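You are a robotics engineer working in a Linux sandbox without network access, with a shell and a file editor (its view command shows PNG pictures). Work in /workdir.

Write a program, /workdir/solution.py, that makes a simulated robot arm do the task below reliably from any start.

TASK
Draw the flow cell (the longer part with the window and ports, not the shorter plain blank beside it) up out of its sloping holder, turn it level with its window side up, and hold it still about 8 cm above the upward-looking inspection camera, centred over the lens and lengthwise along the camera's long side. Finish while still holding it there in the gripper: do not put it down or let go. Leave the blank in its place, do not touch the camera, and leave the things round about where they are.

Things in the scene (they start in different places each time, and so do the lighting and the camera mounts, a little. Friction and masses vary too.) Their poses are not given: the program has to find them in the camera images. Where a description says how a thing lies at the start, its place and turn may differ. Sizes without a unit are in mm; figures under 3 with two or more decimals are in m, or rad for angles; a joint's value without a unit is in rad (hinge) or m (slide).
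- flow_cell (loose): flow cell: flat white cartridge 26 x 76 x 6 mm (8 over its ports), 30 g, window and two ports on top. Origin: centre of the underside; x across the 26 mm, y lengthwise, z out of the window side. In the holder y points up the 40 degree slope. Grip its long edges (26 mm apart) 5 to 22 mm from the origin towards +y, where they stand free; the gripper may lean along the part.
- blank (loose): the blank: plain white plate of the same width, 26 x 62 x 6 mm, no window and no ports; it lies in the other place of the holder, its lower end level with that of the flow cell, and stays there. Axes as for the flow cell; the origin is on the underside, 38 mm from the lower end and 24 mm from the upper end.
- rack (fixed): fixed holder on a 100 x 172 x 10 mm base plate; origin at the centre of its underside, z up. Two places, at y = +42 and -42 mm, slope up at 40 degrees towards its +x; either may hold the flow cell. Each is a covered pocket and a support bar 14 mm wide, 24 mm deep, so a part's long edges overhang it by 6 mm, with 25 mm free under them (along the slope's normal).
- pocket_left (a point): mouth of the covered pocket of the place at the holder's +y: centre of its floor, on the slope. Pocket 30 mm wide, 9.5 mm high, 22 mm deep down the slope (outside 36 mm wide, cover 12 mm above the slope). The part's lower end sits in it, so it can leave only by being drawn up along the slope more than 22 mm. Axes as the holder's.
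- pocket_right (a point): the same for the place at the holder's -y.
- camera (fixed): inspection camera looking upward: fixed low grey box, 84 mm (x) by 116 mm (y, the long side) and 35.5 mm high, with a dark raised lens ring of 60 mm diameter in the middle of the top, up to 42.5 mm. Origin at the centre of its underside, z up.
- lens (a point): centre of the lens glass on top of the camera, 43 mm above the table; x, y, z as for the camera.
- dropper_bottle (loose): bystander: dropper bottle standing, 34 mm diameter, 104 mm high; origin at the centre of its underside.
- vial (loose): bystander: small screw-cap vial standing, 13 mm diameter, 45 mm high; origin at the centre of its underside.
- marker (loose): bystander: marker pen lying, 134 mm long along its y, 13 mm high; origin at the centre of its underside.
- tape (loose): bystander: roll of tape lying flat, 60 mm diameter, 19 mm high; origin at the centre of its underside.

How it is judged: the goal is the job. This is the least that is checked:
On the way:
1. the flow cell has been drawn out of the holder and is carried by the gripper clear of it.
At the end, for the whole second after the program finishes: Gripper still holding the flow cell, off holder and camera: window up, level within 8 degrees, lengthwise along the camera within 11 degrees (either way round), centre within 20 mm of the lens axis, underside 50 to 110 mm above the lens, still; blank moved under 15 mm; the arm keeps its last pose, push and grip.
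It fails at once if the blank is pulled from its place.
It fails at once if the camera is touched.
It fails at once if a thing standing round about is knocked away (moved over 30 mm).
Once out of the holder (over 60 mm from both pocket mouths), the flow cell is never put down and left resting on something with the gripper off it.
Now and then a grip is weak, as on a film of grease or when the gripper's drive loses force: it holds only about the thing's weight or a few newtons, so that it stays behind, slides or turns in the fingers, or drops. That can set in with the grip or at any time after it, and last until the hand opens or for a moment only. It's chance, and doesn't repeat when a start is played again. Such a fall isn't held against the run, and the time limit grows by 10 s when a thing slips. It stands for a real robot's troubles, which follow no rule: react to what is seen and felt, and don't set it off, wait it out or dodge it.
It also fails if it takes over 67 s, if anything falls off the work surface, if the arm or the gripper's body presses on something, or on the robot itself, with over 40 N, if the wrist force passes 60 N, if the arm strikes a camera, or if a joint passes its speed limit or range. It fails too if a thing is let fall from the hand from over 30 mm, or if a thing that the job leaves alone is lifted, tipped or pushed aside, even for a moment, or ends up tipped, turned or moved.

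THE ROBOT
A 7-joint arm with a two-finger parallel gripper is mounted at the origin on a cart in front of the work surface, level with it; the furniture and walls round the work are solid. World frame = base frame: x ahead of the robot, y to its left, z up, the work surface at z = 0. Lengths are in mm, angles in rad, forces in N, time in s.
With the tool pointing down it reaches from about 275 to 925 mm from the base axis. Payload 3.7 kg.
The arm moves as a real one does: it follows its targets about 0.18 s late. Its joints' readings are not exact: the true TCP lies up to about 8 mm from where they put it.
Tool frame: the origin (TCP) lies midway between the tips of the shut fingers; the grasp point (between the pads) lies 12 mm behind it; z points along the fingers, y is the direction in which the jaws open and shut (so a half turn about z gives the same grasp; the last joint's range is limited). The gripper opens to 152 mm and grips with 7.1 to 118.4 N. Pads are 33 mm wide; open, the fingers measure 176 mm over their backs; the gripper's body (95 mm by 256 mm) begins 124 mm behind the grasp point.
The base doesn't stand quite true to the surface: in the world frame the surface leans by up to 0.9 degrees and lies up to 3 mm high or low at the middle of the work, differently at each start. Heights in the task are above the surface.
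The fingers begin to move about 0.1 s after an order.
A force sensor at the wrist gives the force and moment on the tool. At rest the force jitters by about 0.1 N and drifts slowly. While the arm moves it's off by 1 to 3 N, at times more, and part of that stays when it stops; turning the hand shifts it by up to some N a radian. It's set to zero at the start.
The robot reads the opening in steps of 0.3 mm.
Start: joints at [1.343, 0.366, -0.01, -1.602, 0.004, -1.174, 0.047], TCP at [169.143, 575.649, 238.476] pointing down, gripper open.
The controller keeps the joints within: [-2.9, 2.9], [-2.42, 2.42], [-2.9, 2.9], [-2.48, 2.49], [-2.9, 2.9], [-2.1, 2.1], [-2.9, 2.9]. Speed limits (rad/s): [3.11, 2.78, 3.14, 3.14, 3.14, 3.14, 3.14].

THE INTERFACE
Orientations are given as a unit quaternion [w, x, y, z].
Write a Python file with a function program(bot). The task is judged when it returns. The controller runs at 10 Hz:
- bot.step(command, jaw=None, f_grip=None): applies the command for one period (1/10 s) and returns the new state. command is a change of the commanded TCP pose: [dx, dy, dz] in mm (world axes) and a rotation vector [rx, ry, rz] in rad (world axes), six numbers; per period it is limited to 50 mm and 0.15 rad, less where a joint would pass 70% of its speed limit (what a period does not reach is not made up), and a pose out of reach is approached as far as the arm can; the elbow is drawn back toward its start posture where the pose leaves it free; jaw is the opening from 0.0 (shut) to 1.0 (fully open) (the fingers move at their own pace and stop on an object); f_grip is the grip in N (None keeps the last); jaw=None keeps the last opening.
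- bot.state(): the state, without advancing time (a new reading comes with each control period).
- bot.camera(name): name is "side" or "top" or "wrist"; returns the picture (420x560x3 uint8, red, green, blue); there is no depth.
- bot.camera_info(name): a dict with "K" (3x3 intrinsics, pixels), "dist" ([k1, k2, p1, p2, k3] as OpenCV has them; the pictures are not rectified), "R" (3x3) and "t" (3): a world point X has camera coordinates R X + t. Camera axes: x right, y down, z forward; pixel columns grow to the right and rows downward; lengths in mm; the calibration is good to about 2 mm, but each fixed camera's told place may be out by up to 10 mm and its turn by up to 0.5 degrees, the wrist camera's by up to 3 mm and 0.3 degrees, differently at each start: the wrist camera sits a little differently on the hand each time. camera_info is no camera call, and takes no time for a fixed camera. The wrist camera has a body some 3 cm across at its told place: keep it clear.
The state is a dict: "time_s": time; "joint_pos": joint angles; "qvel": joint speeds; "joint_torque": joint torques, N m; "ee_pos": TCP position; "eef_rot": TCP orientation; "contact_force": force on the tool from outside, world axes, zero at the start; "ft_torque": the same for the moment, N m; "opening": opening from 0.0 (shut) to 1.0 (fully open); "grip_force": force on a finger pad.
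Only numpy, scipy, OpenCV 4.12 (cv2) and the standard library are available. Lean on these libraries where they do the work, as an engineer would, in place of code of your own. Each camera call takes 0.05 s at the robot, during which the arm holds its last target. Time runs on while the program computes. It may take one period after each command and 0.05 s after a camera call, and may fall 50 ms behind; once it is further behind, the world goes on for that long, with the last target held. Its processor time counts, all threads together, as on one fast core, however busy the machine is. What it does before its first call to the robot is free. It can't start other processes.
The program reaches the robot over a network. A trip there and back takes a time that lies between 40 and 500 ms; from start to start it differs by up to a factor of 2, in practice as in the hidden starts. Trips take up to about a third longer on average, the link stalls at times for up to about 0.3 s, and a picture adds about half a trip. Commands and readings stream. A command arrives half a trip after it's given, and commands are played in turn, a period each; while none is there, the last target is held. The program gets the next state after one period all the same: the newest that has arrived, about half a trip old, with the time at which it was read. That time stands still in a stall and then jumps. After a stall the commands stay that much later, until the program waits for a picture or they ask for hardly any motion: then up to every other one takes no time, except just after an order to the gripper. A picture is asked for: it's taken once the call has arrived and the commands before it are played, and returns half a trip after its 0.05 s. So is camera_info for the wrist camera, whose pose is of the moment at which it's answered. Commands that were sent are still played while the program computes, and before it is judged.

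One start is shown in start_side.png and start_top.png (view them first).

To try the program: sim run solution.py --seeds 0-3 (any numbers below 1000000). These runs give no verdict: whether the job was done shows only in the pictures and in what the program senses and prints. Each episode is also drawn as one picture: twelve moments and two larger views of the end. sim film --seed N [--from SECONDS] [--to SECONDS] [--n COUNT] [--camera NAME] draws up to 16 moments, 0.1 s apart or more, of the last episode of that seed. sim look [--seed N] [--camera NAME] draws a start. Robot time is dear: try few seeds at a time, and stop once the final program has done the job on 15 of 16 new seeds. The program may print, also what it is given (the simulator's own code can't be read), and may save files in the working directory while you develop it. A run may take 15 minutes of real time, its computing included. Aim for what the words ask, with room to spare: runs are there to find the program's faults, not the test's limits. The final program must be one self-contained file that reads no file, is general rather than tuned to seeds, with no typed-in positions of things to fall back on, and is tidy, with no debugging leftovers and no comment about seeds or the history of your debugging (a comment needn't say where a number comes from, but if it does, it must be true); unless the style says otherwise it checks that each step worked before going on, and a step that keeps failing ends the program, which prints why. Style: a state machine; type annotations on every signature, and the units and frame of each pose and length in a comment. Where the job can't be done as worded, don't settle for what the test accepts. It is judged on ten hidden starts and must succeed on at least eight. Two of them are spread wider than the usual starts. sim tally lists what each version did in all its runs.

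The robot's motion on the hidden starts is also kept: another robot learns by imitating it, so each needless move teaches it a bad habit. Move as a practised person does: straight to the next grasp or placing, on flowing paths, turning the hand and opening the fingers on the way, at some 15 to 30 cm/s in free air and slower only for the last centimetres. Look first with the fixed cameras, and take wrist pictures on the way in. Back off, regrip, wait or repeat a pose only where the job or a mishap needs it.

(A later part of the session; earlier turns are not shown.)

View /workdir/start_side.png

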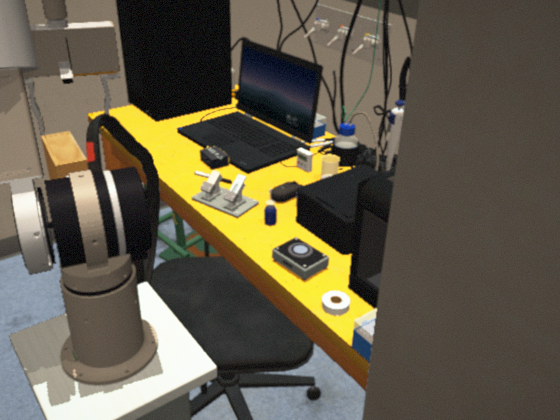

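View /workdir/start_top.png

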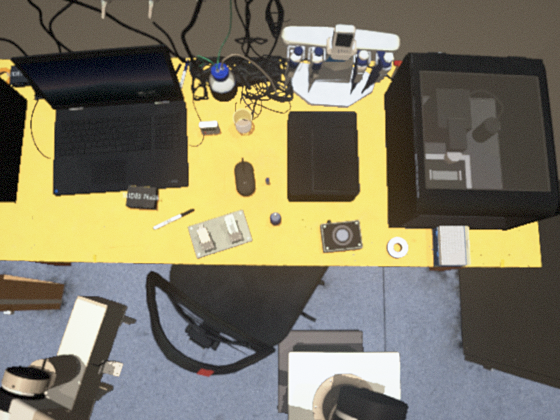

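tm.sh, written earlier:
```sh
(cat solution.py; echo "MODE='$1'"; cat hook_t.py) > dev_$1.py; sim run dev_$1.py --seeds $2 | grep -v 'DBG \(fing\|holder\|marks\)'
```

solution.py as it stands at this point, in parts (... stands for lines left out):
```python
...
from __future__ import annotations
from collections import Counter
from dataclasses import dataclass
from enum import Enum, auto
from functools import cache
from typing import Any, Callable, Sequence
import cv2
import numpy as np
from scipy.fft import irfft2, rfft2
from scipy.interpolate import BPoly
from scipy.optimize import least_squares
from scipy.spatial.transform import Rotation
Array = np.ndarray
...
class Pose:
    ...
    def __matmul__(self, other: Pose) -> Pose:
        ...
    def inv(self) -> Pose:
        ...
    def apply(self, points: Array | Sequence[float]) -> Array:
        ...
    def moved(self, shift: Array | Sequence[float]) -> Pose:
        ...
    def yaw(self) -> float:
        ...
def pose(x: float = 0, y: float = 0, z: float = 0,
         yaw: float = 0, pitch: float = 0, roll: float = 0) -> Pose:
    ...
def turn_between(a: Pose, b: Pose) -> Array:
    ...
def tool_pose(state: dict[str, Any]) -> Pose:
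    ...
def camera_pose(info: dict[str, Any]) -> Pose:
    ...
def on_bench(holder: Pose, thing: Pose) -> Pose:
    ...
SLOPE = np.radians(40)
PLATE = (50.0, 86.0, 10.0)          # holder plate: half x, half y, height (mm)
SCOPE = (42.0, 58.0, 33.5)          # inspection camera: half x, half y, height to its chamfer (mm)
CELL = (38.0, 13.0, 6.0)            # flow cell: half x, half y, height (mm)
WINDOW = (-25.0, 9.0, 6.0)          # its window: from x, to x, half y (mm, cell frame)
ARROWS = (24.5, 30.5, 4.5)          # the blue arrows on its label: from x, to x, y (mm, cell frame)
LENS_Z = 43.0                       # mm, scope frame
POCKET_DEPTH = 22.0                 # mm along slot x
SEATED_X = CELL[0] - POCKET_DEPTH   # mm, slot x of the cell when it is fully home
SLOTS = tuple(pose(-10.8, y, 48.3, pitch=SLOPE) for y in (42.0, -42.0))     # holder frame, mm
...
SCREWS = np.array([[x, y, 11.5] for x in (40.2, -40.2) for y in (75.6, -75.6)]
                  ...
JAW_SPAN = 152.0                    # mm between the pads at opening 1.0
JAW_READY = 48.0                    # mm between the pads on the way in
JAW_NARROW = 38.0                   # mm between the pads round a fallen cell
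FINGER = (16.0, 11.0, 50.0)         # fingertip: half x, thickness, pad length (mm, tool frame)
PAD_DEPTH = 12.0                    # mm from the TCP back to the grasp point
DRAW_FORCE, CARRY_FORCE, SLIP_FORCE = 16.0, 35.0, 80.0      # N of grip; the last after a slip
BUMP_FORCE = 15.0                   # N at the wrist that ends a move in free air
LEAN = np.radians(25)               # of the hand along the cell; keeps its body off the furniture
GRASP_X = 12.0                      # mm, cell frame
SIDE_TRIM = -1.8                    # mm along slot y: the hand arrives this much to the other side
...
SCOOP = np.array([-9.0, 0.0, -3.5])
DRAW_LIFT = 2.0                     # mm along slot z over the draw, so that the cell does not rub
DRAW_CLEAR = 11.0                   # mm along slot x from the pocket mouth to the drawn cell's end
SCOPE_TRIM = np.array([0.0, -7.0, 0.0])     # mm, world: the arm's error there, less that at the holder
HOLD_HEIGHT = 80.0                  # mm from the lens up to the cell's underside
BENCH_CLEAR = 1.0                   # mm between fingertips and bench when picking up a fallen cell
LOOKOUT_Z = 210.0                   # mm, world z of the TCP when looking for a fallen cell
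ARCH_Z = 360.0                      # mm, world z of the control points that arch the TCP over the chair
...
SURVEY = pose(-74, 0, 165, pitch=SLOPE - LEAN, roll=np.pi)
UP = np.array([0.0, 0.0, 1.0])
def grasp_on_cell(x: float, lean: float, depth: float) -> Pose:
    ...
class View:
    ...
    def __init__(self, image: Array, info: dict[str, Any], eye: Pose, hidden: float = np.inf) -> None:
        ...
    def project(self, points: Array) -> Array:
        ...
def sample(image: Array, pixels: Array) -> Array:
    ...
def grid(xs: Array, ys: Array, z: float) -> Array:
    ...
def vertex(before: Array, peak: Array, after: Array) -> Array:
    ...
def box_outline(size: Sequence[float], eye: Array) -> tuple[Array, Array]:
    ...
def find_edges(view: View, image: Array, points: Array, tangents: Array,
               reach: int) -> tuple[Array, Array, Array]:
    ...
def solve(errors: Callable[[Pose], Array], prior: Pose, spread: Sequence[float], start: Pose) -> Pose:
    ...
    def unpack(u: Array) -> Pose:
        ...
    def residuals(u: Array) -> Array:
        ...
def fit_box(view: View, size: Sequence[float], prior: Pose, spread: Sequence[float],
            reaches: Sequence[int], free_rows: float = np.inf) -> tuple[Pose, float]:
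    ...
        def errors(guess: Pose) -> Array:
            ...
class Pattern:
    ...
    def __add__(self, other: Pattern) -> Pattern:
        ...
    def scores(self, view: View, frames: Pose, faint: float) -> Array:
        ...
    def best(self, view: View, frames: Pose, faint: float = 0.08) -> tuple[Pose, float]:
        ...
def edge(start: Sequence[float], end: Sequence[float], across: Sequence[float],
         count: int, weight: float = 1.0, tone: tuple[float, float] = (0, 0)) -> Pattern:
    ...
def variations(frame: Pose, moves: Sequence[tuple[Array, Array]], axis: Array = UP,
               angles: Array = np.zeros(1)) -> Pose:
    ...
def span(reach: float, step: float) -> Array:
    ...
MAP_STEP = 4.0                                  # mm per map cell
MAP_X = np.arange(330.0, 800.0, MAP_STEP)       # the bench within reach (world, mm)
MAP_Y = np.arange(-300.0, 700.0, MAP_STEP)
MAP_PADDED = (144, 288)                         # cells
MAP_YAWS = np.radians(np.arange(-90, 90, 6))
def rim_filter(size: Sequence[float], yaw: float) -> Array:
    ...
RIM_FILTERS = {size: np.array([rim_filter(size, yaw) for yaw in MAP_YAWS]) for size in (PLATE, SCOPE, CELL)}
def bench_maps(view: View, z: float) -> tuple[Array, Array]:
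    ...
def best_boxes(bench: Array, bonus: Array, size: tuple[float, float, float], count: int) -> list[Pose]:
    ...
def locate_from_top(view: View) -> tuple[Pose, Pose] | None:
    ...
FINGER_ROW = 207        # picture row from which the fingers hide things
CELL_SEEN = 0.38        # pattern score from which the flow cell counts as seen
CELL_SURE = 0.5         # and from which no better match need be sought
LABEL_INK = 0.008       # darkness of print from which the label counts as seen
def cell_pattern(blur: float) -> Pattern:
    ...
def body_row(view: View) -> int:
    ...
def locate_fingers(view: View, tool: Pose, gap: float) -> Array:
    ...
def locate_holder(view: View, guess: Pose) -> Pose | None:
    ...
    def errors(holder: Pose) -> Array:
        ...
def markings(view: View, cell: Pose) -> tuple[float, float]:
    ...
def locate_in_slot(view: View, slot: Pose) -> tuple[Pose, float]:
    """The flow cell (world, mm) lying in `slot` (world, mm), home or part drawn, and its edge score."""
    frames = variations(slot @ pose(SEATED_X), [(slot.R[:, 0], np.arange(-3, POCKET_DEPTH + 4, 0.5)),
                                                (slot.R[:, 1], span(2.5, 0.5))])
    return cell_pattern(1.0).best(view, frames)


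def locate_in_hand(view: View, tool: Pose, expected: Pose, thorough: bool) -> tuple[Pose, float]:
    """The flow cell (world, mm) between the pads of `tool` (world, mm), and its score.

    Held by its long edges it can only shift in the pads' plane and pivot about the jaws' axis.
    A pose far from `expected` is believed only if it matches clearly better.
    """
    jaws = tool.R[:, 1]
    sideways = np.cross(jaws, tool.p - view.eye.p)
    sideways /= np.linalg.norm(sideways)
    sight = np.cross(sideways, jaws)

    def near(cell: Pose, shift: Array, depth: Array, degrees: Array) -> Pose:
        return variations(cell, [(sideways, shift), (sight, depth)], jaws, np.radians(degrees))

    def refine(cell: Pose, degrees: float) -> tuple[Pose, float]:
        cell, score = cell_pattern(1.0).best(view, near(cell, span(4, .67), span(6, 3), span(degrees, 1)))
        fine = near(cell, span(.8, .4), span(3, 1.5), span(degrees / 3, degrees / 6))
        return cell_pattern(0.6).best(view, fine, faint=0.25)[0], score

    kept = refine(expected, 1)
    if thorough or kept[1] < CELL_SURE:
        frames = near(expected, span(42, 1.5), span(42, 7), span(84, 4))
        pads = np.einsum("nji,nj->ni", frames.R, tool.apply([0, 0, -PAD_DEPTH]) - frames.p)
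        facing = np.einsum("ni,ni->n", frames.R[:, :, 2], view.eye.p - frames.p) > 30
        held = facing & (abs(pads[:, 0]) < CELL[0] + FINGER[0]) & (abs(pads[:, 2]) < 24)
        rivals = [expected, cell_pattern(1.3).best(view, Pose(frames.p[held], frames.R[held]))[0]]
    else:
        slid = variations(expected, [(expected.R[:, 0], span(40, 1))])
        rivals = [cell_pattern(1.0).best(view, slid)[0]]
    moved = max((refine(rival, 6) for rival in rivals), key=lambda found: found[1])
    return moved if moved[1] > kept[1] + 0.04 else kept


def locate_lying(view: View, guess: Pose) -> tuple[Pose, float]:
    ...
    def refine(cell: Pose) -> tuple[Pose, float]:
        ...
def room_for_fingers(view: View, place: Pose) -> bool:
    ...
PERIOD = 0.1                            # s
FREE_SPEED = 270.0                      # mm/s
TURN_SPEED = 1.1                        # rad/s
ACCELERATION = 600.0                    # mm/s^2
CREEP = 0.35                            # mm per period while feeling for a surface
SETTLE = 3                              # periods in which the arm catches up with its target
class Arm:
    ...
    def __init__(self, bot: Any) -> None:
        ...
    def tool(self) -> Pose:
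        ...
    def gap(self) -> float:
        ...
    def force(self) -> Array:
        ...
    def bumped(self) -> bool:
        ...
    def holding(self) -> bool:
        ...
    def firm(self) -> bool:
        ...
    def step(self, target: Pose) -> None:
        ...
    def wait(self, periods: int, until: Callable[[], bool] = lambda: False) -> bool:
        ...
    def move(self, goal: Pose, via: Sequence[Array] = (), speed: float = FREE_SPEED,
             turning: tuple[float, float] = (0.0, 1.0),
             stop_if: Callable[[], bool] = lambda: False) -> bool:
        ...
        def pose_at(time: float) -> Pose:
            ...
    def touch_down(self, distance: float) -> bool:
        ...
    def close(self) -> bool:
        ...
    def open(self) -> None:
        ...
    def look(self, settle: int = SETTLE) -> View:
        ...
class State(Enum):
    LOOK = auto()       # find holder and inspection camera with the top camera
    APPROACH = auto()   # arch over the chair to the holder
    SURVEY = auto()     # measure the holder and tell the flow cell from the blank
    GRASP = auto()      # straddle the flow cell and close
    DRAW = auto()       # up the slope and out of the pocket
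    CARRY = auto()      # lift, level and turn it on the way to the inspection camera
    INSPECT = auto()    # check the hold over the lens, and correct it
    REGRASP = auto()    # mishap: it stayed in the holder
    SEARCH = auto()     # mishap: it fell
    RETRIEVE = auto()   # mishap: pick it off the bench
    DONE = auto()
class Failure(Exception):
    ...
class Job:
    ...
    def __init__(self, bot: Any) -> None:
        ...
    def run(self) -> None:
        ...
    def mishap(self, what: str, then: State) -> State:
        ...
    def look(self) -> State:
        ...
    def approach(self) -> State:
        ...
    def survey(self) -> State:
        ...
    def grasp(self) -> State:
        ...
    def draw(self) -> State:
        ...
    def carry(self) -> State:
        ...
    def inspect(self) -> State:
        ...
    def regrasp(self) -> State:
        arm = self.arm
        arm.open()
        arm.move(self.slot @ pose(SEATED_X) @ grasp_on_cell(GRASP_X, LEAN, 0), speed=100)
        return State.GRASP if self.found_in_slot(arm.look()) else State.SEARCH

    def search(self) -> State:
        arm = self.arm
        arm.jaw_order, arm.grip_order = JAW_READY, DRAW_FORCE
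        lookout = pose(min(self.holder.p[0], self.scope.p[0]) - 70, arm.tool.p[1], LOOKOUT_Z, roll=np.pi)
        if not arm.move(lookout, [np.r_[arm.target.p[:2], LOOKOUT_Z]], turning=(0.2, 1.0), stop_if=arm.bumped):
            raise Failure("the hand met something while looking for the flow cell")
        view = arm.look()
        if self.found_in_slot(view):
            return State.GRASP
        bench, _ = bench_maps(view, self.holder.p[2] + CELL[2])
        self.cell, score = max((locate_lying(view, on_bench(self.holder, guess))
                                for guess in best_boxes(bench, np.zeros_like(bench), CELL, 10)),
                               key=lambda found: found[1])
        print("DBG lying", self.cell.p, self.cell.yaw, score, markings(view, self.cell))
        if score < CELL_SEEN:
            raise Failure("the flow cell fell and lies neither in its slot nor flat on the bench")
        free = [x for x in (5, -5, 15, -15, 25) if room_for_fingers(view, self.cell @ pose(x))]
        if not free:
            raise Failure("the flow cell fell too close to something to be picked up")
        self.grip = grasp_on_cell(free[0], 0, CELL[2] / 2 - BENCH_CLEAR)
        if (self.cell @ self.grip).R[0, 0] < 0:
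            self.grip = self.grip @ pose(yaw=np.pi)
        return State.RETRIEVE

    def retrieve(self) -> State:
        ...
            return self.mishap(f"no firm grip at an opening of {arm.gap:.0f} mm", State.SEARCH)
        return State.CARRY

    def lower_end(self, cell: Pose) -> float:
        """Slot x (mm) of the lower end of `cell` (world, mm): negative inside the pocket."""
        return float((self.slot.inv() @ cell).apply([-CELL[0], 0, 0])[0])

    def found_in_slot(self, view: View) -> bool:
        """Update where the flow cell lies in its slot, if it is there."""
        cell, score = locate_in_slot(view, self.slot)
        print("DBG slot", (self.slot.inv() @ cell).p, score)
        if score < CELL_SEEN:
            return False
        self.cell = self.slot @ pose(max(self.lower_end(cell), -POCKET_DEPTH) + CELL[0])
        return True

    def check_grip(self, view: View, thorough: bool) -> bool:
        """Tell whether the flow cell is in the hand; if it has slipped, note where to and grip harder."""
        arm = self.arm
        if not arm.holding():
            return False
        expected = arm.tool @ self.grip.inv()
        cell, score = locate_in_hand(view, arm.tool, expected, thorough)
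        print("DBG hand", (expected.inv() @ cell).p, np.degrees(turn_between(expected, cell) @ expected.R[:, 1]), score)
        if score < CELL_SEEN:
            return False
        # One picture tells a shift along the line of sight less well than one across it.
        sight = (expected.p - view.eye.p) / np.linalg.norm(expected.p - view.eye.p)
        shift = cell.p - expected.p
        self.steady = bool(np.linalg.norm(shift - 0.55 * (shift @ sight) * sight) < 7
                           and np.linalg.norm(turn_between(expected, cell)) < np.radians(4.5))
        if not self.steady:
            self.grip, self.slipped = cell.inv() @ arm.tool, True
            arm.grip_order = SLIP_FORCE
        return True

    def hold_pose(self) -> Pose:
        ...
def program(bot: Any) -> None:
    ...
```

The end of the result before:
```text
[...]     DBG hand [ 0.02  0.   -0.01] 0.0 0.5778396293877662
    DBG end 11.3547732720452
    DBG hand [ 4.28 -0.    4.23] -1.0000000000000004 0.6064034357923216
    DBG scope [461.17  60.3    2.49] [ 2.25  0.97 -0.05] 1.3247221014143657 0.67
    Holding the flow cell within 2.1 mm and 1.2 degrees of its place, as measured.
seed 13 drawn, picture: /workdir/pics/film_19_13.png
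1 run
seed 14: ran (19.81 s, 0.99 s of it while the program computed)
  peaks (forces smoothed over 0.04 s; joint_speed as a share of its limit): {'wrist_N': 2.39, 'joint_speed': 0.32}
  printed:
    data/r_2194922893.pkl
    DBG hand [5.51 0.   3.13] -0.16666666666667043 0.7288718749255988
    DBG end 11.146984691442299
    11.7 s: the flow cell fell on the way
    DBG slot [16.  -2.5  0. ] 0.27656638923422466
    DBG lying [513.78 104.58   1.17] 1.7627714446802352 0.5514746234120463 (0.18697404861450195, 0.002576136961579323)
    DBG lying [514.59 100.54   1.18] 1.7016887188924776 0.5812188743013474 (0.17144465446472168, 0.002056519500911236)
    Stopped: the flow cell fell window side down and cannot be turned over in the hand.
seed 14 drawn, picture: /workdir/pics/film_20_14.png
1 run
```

```bash
cd /workdir; cat > sh.py <<'E'
import pickle,cv2,numpy as np,sys
rows=[]
for f in sys.argv[1:]:
    r=pickle.load(open(f,'rb'));S=r['shots'][2:6];S+=[S[-1]]*(4-len(S))
    rows.append(np.hstack([cv2.resize(x[1][110:285,205:385,::-1],None,fx=2.6,fy=2.6,interpolation=cv2.INTER_CUBIC) for x in S]))
cv2.imwrite('m.png',np.vstack(rows))
E
python3 sh.py data/r_2194024325.pkl data/r_2194385090.pkl data/r_2194922893.pkl; sim film --seed 14 --from 10.6 --to 12.1 --n 16 --camera wrist
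```

View /workdir/m.png

View /workdir/pics/film_20_14.png

```text
picture: /workdir/pics/part_0_14.png
```

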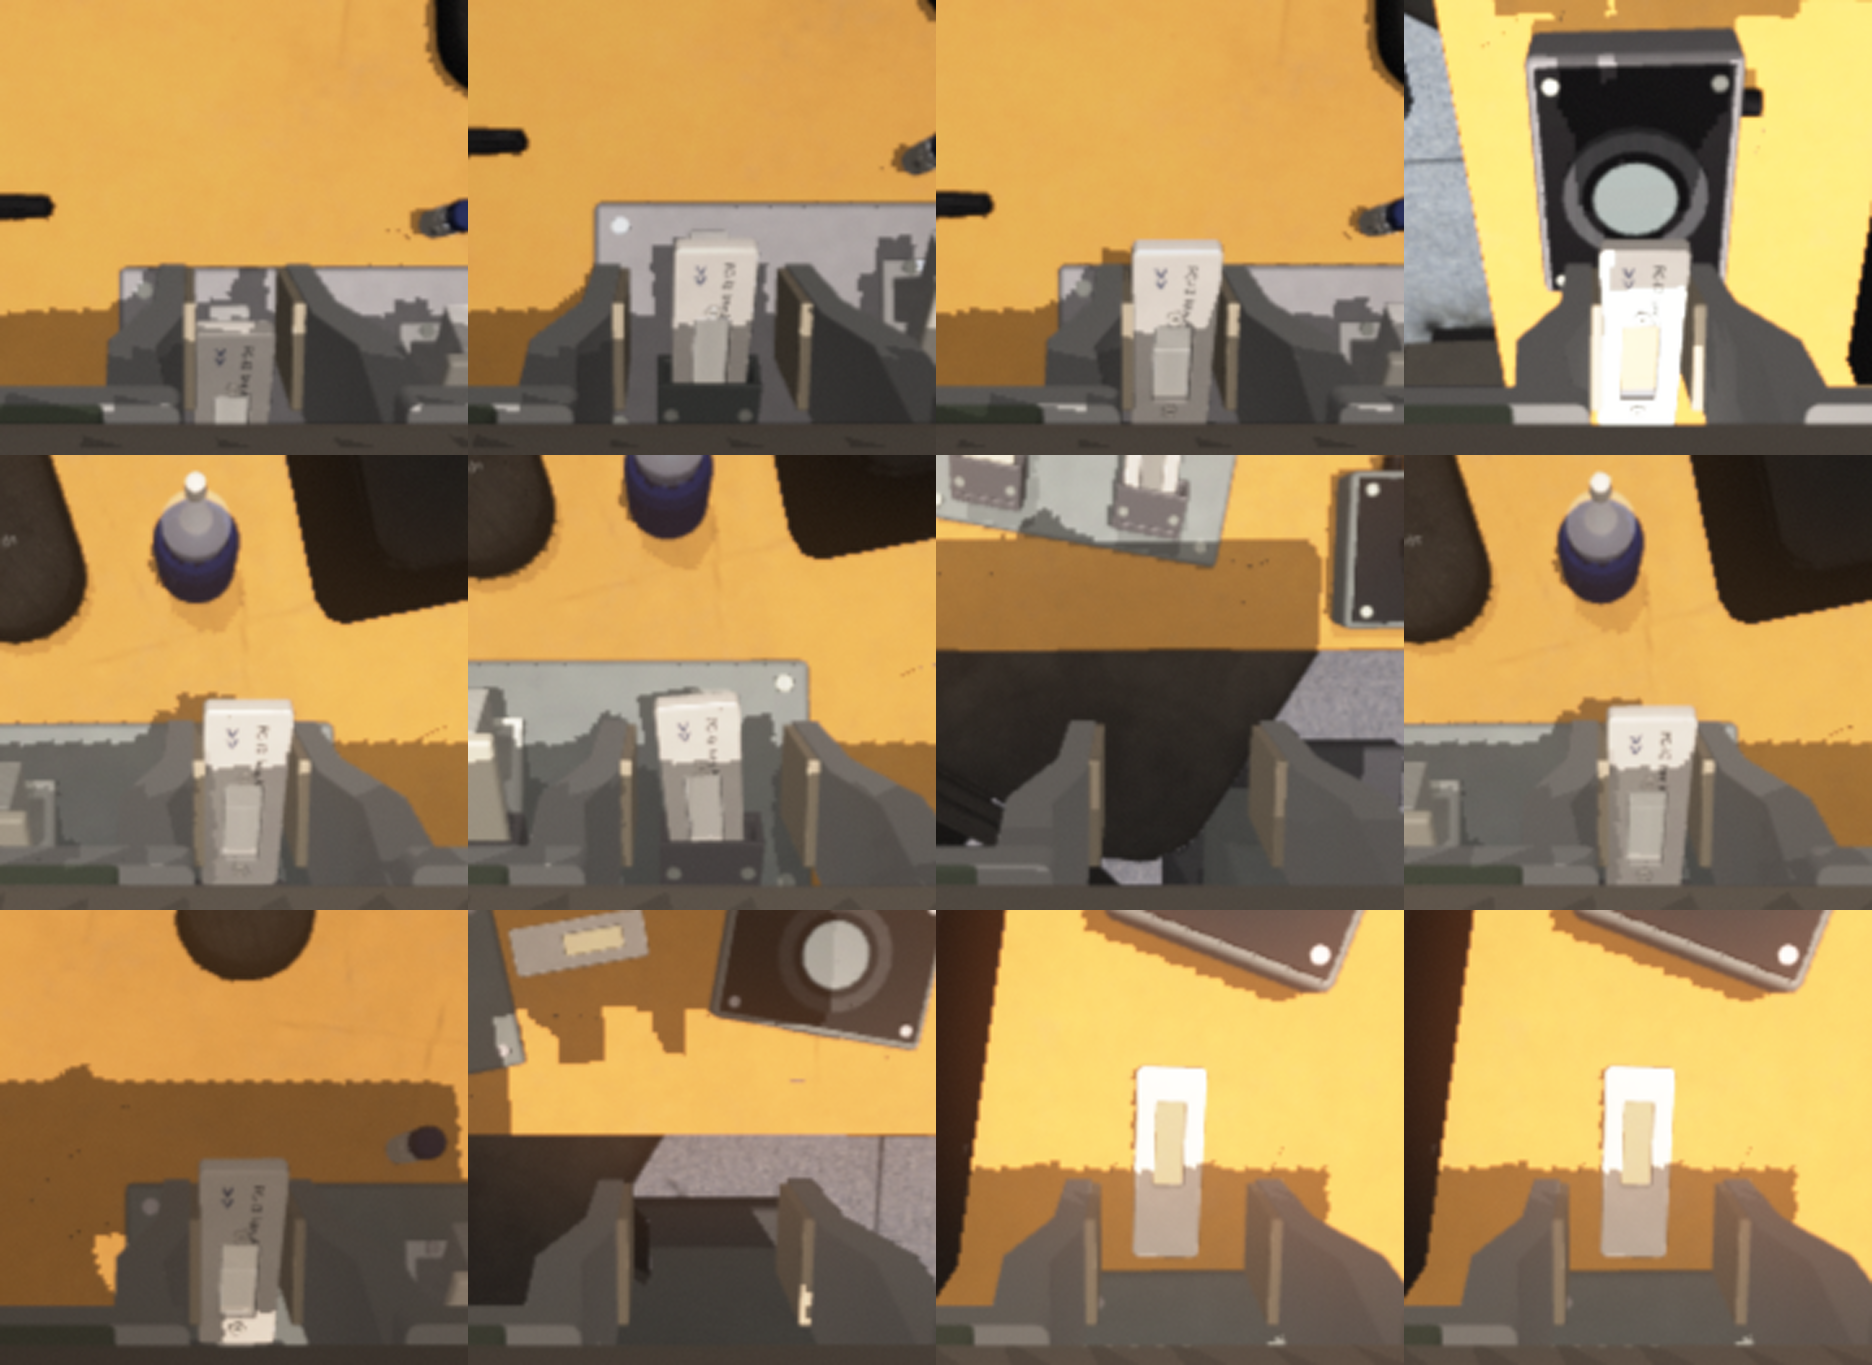

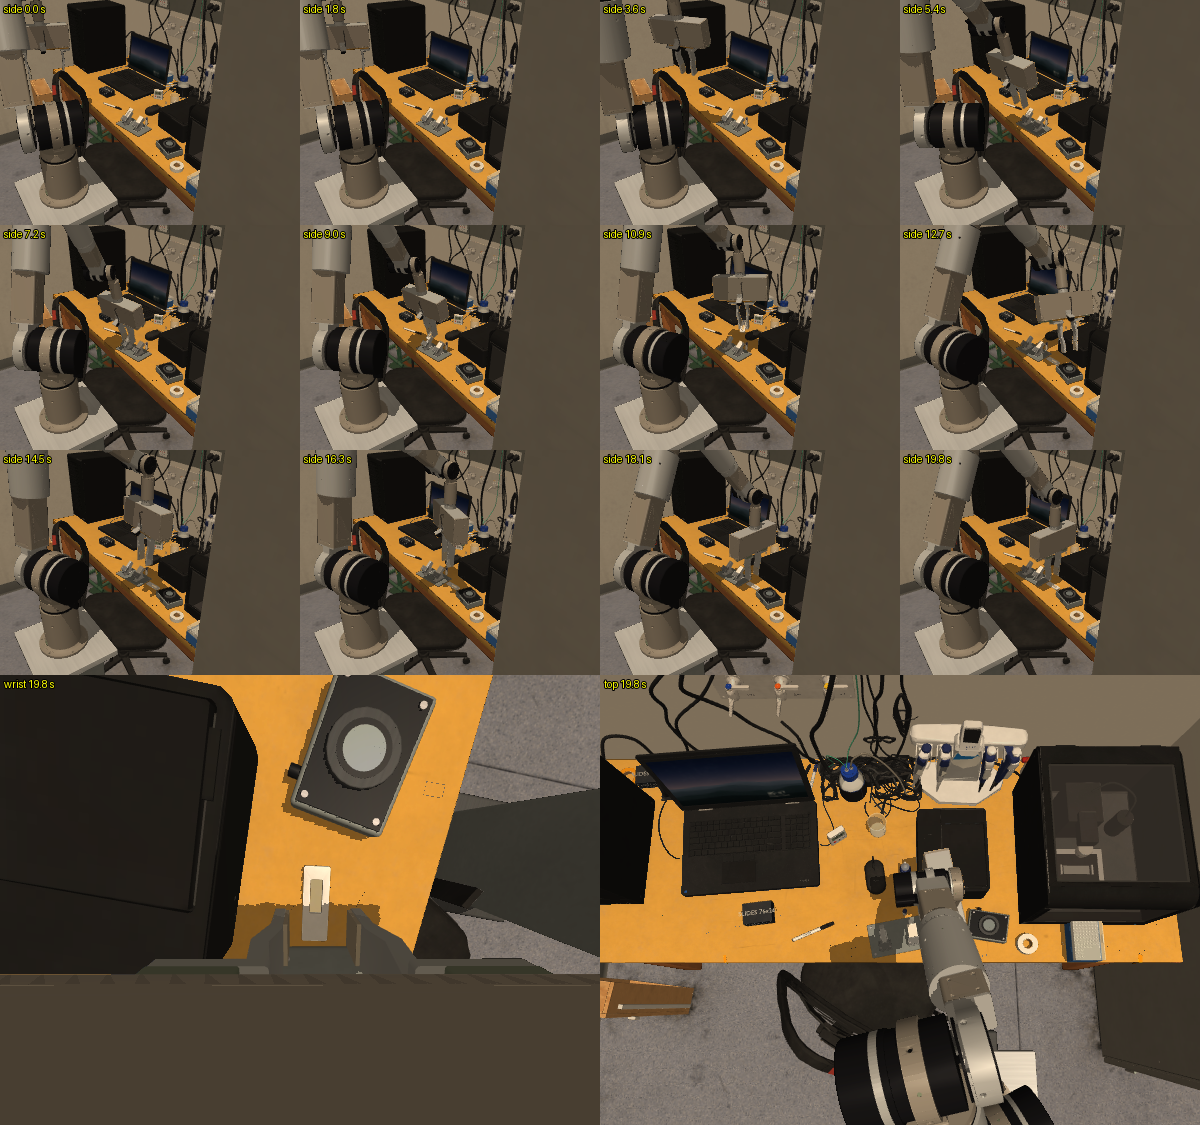

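```bash
cd /workdir; python3 - <<'E'
s=open('solution.py').read()
def rep(a,b):
    global s
    assert s.count(a)>=1,a
    s=s.replace(a,b)
def between(a,b,new):
    global s
    i=s.index(a);j=s.index(b,i);s=s[:i]+new+s[j:]
between("    frames = variations(slot @ pose(SEATED_X)","def locate_in_hand",'''    frames = variations(slot @ pose(SEATED_X),
                        [(slot.R[:, 0], np.arange(-3.0, POCKET_DEPTH + 4)), (slot.R[:, 1], span(4.5, 0.75))],
                        slot.R[:, 2], np.radians(span(9, 1.5)))
    cell, score = cell_pattern(1.0).best(view, frames)
    # The fingers will square it up, so only its place along the slot matters.
    return slot @ pose(max(slot.inv().apply(cell.p)[0], SEATED_X)), score


''')
between("    def found_in_slot","    def check_grip","")
rep("        return State.GRASP if self.found_in_slot(arm.look()) else State.SEARCH\n",'''        self.cell, score = locate_in_slot(arm.look(), self.slot)
        print("DBG slot", (self.slot.inv() @ self.cell).p, score)
        return State.GRASP if score > CELL_SEEN else self.mishap("the flow cell is not in its slot", State.SEARCH)
''')
between("        if self.found_in_slot(view):","        free = [",'''        bench, _ = bench_maps(view, self.holder.p[2] + CELL[2])
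        guesses = best_boxes(bench, np.zeros_like(bench), CELL, 10)
        in_slot = locate_in_slot(view, self.slot)
        self.cell, score = max([in_slot] + [locate_lying(view, on_bench(self.holder, guess)) for guess in guesses],
                               key=lambda found: found[1])
        print("DBG lying", self.cell.p, self.cell.yaw, score, in_slot[1], markings(view, self.cell))
        if score < CELL_SEEN:
            raise Failure("the flow cell fell and lies neither in its slot nor flat on the bench")
        if self.cell is in_slot[0]:
            return State.GRASP
''')
rep("if (self.cell @ self.grip).R[0, 0] < 0:","if (self.cell @ self.grip).R[:2, 0].sum() < 0:      # the way round nearer to the final hold")
open('solution.py','w').write(s)
E
sed -i "s/echo \"MODE='\$1'\"/echo \"MODE='\$1';LABEL_INK=0\"/" tm.sh; sh tm.sh drop14 14; sh tm.sh drop11 15; sh tm.sh drop3 16
```

```text
seed 14: ran (25.96 s, 0.94 s of it while the program computed)
  peaks (forces smoothed over 0.04 s; joint_speed as a share of its limit): {'wrist_N': 52.62, 'joint_speed': 0.3}
  printed:
    data/r_2195862409.pkl
    DBG hand [5.51 0.   3.13] -0.666666666666665 0.7085736295154961
    DBG end 11.104654085227573
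    11.4 s: the flow cell fell on the way
    DBG lying [491.68 112.32   0.28] 1.448673500270195 0.5101836731528853 0.3890658458970944 (0.19783306121826172, 0.001994451740756631)
    DBG lying [490.07 105.34   0.23] 1.4573999234362434 0.6353951393620167 (0.1545109748840332, 0.001353291911073029)
    DBG hand [ 0.66  0.   -0.2 ] -1.3333333333333335 0.5841138814256192
    DBG scope [506.26 -36.54  -0.23] [-1.64  2.23 -0.01] 2.914079662427113 0.46
    Holding the flow cell within 2.6 mm and 3.0 degrees of its place, as measured.
seed 14 drawn, picture: /workdir/pics/film_21_14.png
1 run
seed 15: ran (25.5 s, 1.06 s of it while the program computed)
  peaks (forces smoothed over 0.04 s; joint_speed as a share of its limit): {'wrist_N': 20.31, 'joint_speed': 0.34}
  printed:
    data/r_2196350894.pkl
    DBG hand [7.29 0.   5.57] -0.333333333333331 0.5664725491057329
    DBG end 11.200811655607957
    10.5 s: the flow cell fell on the way
    DBG lying [616.83 373.48   3.11] -0.6979956067165156 0.8091256697292641 0.38928423262631506 (0.3193321228027344, 0.014726480469107628)
    DBG lying [615.51 367.24   3.  ] -0.7067217054274961 0.7688606119073643 (0.0, 0.02608078345656395)
    DBG hand [0.83 0.   1.32] 1.3333333333333341 0.6529209525647917
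    DBG scope [458.29  75.51  -2.37] [-2.4   3.16  0.02] 0.4562354850113599 0.49
    Holding the flow cell within 4.3 mm and 0.5 degrees of its place, as measured.
seed 15 drawn, picture: /workdir/pics/film_22_15.png
1 run
seed 16: ran (25.27 s, 0.9 s of it while the program computed)
  peaks (forces smoothed over 0.04 s; joint_speed as a share of its limit): {'wrist_N': 39.89, 'joint_speed': 0.33}
  printed:
    data/r_2196911694.pkl
    DBG hand [4.02 0.   2.44] 0.0 0.6356533022547325
    DBG end 11.148560366743666
    10.2 s: the flow cell fell on the way
    DBG lying [486.66 294.33   5.76] -1.6493347789024406 0.7579802930511381 0.3605299817230443 (0.4055047035217285, 0.013640248216688633)
    DBG lying [485.47 294.01   5.76] -1.7715074772023274 0.5512905749302816 (0.24839258193969727, 0.027576424181461334)
    DBG hand [-0.68  0.    4.49] -0.3333333333333333 0.557774784695466
    DBG scope [480.67  13.79   5.6 ] [ 1.18  0.85 -0.02] 0.8730480953416404 0.52
    Holding the flow cell within 2.0 mm and 1.0 degrees of its place, as measured.
seed 16 drawn, picture: /workdir/pics/film_23_16.png
1 run
```

```bash
cd /workdir; cat > lg4.py <<'E'
from solution import *
import pickle,sys
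np.set_printoptions(precision=1,suppress=True,linewidth=200)
rows=[]
for f in sys.argv[1:]:
    r=pickle.load(open(f,'rb'));i0=r['shots'][4][3];print(f)
    c=np.cumsum([s[0][:3] for s in r['steps']],0)+r['infos']['wrist'][1]['ee_pos']
    j=[i for i in range(i0,len(c)) if r['steps'][i][1]==0][0]
    for i in range(j-9,j+13):
        s=r['steps'][i][3];print(i-i0,'%.2f'%s['time_s'],c[i],s['ee_pos'],s['contact_force'],round(s['opening']*152,1))
    rows.append(np.hstack([x[1][:290,:,::-1] for x in r['shots'][3:6]]))
cv2.imwrite('m.png',np.vstack(rows))
E
python3 lg4.py data/r_2195862409.pkl data/r_2196350894.pkl data/r_2196911694.pkl
```

View /workdir/m.png

```text
data/r_2195862409.pkl
16 19.97 [490.6 110.3   4.5] [490.1 110.4   7. ] [-0.2  0.   0.1] 38.0
17 20.07 [490.6 110.3   4.2] [489.6 110.4   6.7] [ 0.1  0.3 -0. ] 38.0
18 20.13 [490.6 110.3   3.8] [489.3 110.3   6.5] [0.  0.1 0.3] 38.0
19 20.23 [490.6 110.3   3.5] [488.7 110.2   6. ] [ 0.2 -0.4  0.1] 38.0
20 20.31 [490.6 110.3   3.1] [488.4 110.1   5.7] [-0.4 -0.1 -0.4] 38.0
21 20.31 [490.6 110.3   2.8] [488.4 110.1   5.7] [-0.4 -0.1 -0.4] 38.0
22 20.57 [490.6 110.3   2.4] [488.3 110.    4.8] [-1.8  0.8 13. ] 38.0
23 20.67 [490.6 110.3   4.1] [488.4 110.    4.8] [-4.   1.2 18.8] 38.0
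24 20.77 [490.6 110.3   5.8] [488.4 110.    4.7] [-6.2  1.5 25.3] 38.0
25 20.88 [490.6 110.3   5.8] [488.4 110.    4.8] [-6.9  1.4 28.8] 38.0
26 20.98 [490.6 110.3   5.8] [488.4 110.    4.7] [-8.7  1.8 36.1] 38.0
27 21.07 [490.6 110.3   5.8] [488.4 110.    4.7] [-10.8   2.   43.6] 38.0
28 21.18 [490.6 110.3   5.8] [488.4 110.    4.7] [-13.    2.3  51.2] 38.0
29 21.25 [490.6 110.3   5.8] [488.4 110.    4.7] [-12.6   2.   47.3] 38.0
30 21.37 [490.6 110.3   5.8] [488.4 110.1   4.7] [-9.2  1.1 29.4] 38.0
31 21.46 [490.6 110.3   5.8] [489.  110.    4.9] [ 6.1 -1.3  2.8] 36.3
32 21.56 [490.6 110.3   5.8] [489.3 110.1   5.1] [ 0.  -0.3 -0.3] 25.8
33 21.65 [490.6 110.3  10.7] [490.  110.5   5.4] [ 0.1  0.2 -0.5] 25.8
34 21.77 [490.6 110.3  20.6] [491.3 110.8   5.9] [ 0.2  0.4 -0.1] 25.8
35 21.88 [490.6 110.2  36. ] [491.7 110.9   6.2] [ 0.2 -0.1 -0.4] 25.8
36 21.98 [490.7 109.9  56.9] [491.2 110.8   6.4] [ 0.3 -0.1 -0.2] 25.8
37 22.07 [490.8 108.7  82.1] [491.2 110.8   6.6] [ 0.   0.1 -0.4] 25.8
data/r_2196350894.pkl
14 18.12 [619.3 364.    7.9] [619.3 364.3   9.1] [-0.  -0.3  0.5] 38.0
15 18.22 [619.3 364.    7.6] [619.2 364.2   8.6] [ 0.2 -0.5  0.3] 38.0
16 18.27 [619.3 364.    7.2] [619.1 364.2   8.4] [ 0.  -0.5  0.3] 38.0
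17 18.43 [619.3 364.    6.9] [618.9 364.    7.6] [ 0.4 -0.6  0.1] 38.0
18 18.52 [619.3 364.    6.5] [618.9 364.    7.2] [ 0.6 -0.4  0.1] 38.0
19 18.62 [619.3 364.    6.2] [618.8 363.9   6.7] [ 0.2 -0.2  0.2] 38.0
20 18.72 [619.3 364.    5.8] [618.8 363.9   6.3] [ 0.2 -0.2  0.1] 38.0
21 18.81 [619.3 364.    5.5] [618.8 363.9   6. ] [-0.9 -0.4  4.9] 38.0
22 18.93 [619.3 364.    7. ] [618.8 363.9   5.9] [-6.  -1.8 19.5] 38.0
23 19.02 [619.3 364.    7. ] [618.8 363.9   5.9] [-2.1 -0.7 11.3] 38.0
24 19.10 [619.3 364.    7. ] [618.8 363.9   5.9] [-3.6 -1.1 15.4] 38.0
25 19.17 [619.3 364.    7. ] [618.8 363.9   5.9] [-3.5 -1.  16.7] 38.0
26 19.32 [619.3 364.    7. ] [618.8 363.9   5.9] [-4.7 -1.6 17.2] 38.0
27 19.41 [619.3 364.    7. ] [618.9 364.    5.9] [-1.3  1.1  9.6] 37.7
28 19.50 [619.3 364.    7. ] [620.1 365.2   5.9] [1.6 2.  5.4] 25.5
29 19.57 [619.3 364.   12. ] [620.1 365.3   5.9] [-1.1  0.6  6.6] 25.5
30 19.70 [619.3 364.   22.2] [619.7 364.8   5.9] [0.5 0.7 1. ] 25.5
31 19.82 [619.2 363.8  38.2] [619.3 364.2   6.1] [-0.  -0.5  0. ] 25.5
32 19.89 [618.8 363.   59.8] [619.5 364.2   6.6] [ 0.1 -0.4 -0.2] 25.5
33 20.02 [617.3 360.3  84.5] [620.  364.6   7.6] [ 0.1 -0.6 -0.4] 25.5
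34 20.09 [614.6 355.5 103.3] [620.2 364.7   9.2] [ 0.7  0.3 -0.7] 25.5
35 20.20 [611.3 349.4 116.4] [617.5 363.1  15.1] [-0.3 -0.2 -1.4] 25.5
data/r_2196911694.pkl
26 19.07 [484.5 289.1   6.5] [484.4 289.4   9.4] [-0.3  0.2 -0.2] 38.0
27 19.18 [484.5 289.1   6.2] [484.5 289.4   9. ] [-0.  -0.1 -0. ] 38.0
28 19.26 [484.5 289.1   5.8] [484.6 289.5   8.8] [-0.2 -0.3 -0. ] 38.0
29 19.32 [484.5 289.1   5.5] [484.6 289.5   8.6] [-0.3  0.   0.1] 38.0
30 19.46 [484.5 289.1   5.1] [484.6 289.5   8.1] [-0.   0.3  0.2] 38.0
31 19.58 [484.5 289.1   4.8] [484.7 289.6   7.7] [0.2 0.  0. ] 38.0
32 19.67 [484.5 289.1   4.4] [484.7 289.5   7.6] [-2.9 -0.4  9.4] 38.0
33 19.77 [484.5 289.1   6.5] [484.7 289.5   7.6] [-4.  -0.5 14.3] 38.0
34 19.86 [484.5 289.1   8.6] [484.7 289.5   7.5] [-5.5 -0.7 19.6] 38.0
35 19.98 [484.5 289.1   8.6] [484.7 289.5   7.5] [-7.4 -1.2 27. ] 38.0
36 20.08 [484.5 289.1   8.6] [484.7 289.5   7.5] [-8.9 -1.5 33. ] 38.0
37 20.18 [484.5 289.1   8.6] [484.7 289.6   7.5] [-10.6  -1.7  38.6] 38.0
38 20.29 [484.5 289.1   8.6] [484.7 289.5   7.5] [-9.5 -2.  31.8] 38.0
39 20.38 [484.5 289.1   8.6] [484.7 289.6   7.6] [-8.3 -2.3 23.3] 38.0
40 20.48 [484.5 289.1   8.6] [485.2 289.6   7.6] [ 0.3 -0.6 -0.4] 34.4
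41 20.57 [484.5 289.1   8.6] [485.7 289.6   7.8] [ 0.4 -0.3 -0.1] 25.5
42 20.68 [484.5 289.1  13.9] [485.5 290.1   7.9] [ 0.  -0.2 -0.2] 25.5
43 20.79 [484.5 289.1  24.6] [485.6 290.3   8.1] [0.2 0.  0.1] 25.8
44 20.88 [484.5 288.9  41.5] [485.2 290.1   8.2] [ 0.3 -0.2 -0.6] 25.8
45 20.98 [484.5 288.2  64.2] [484.8 289.7   8.2] [ 0.  -0.4 -0.4] 25.8
46 21.07 [484.4 285.3  90.9] [484.6 289.6   8.3] [ 0.   0.1 -0.2] 25.8
47 21.17 [484.3 277.8 116.4] [484.3 289.3   8.5] [-0.1  0.5 -0. ] 25.8
```

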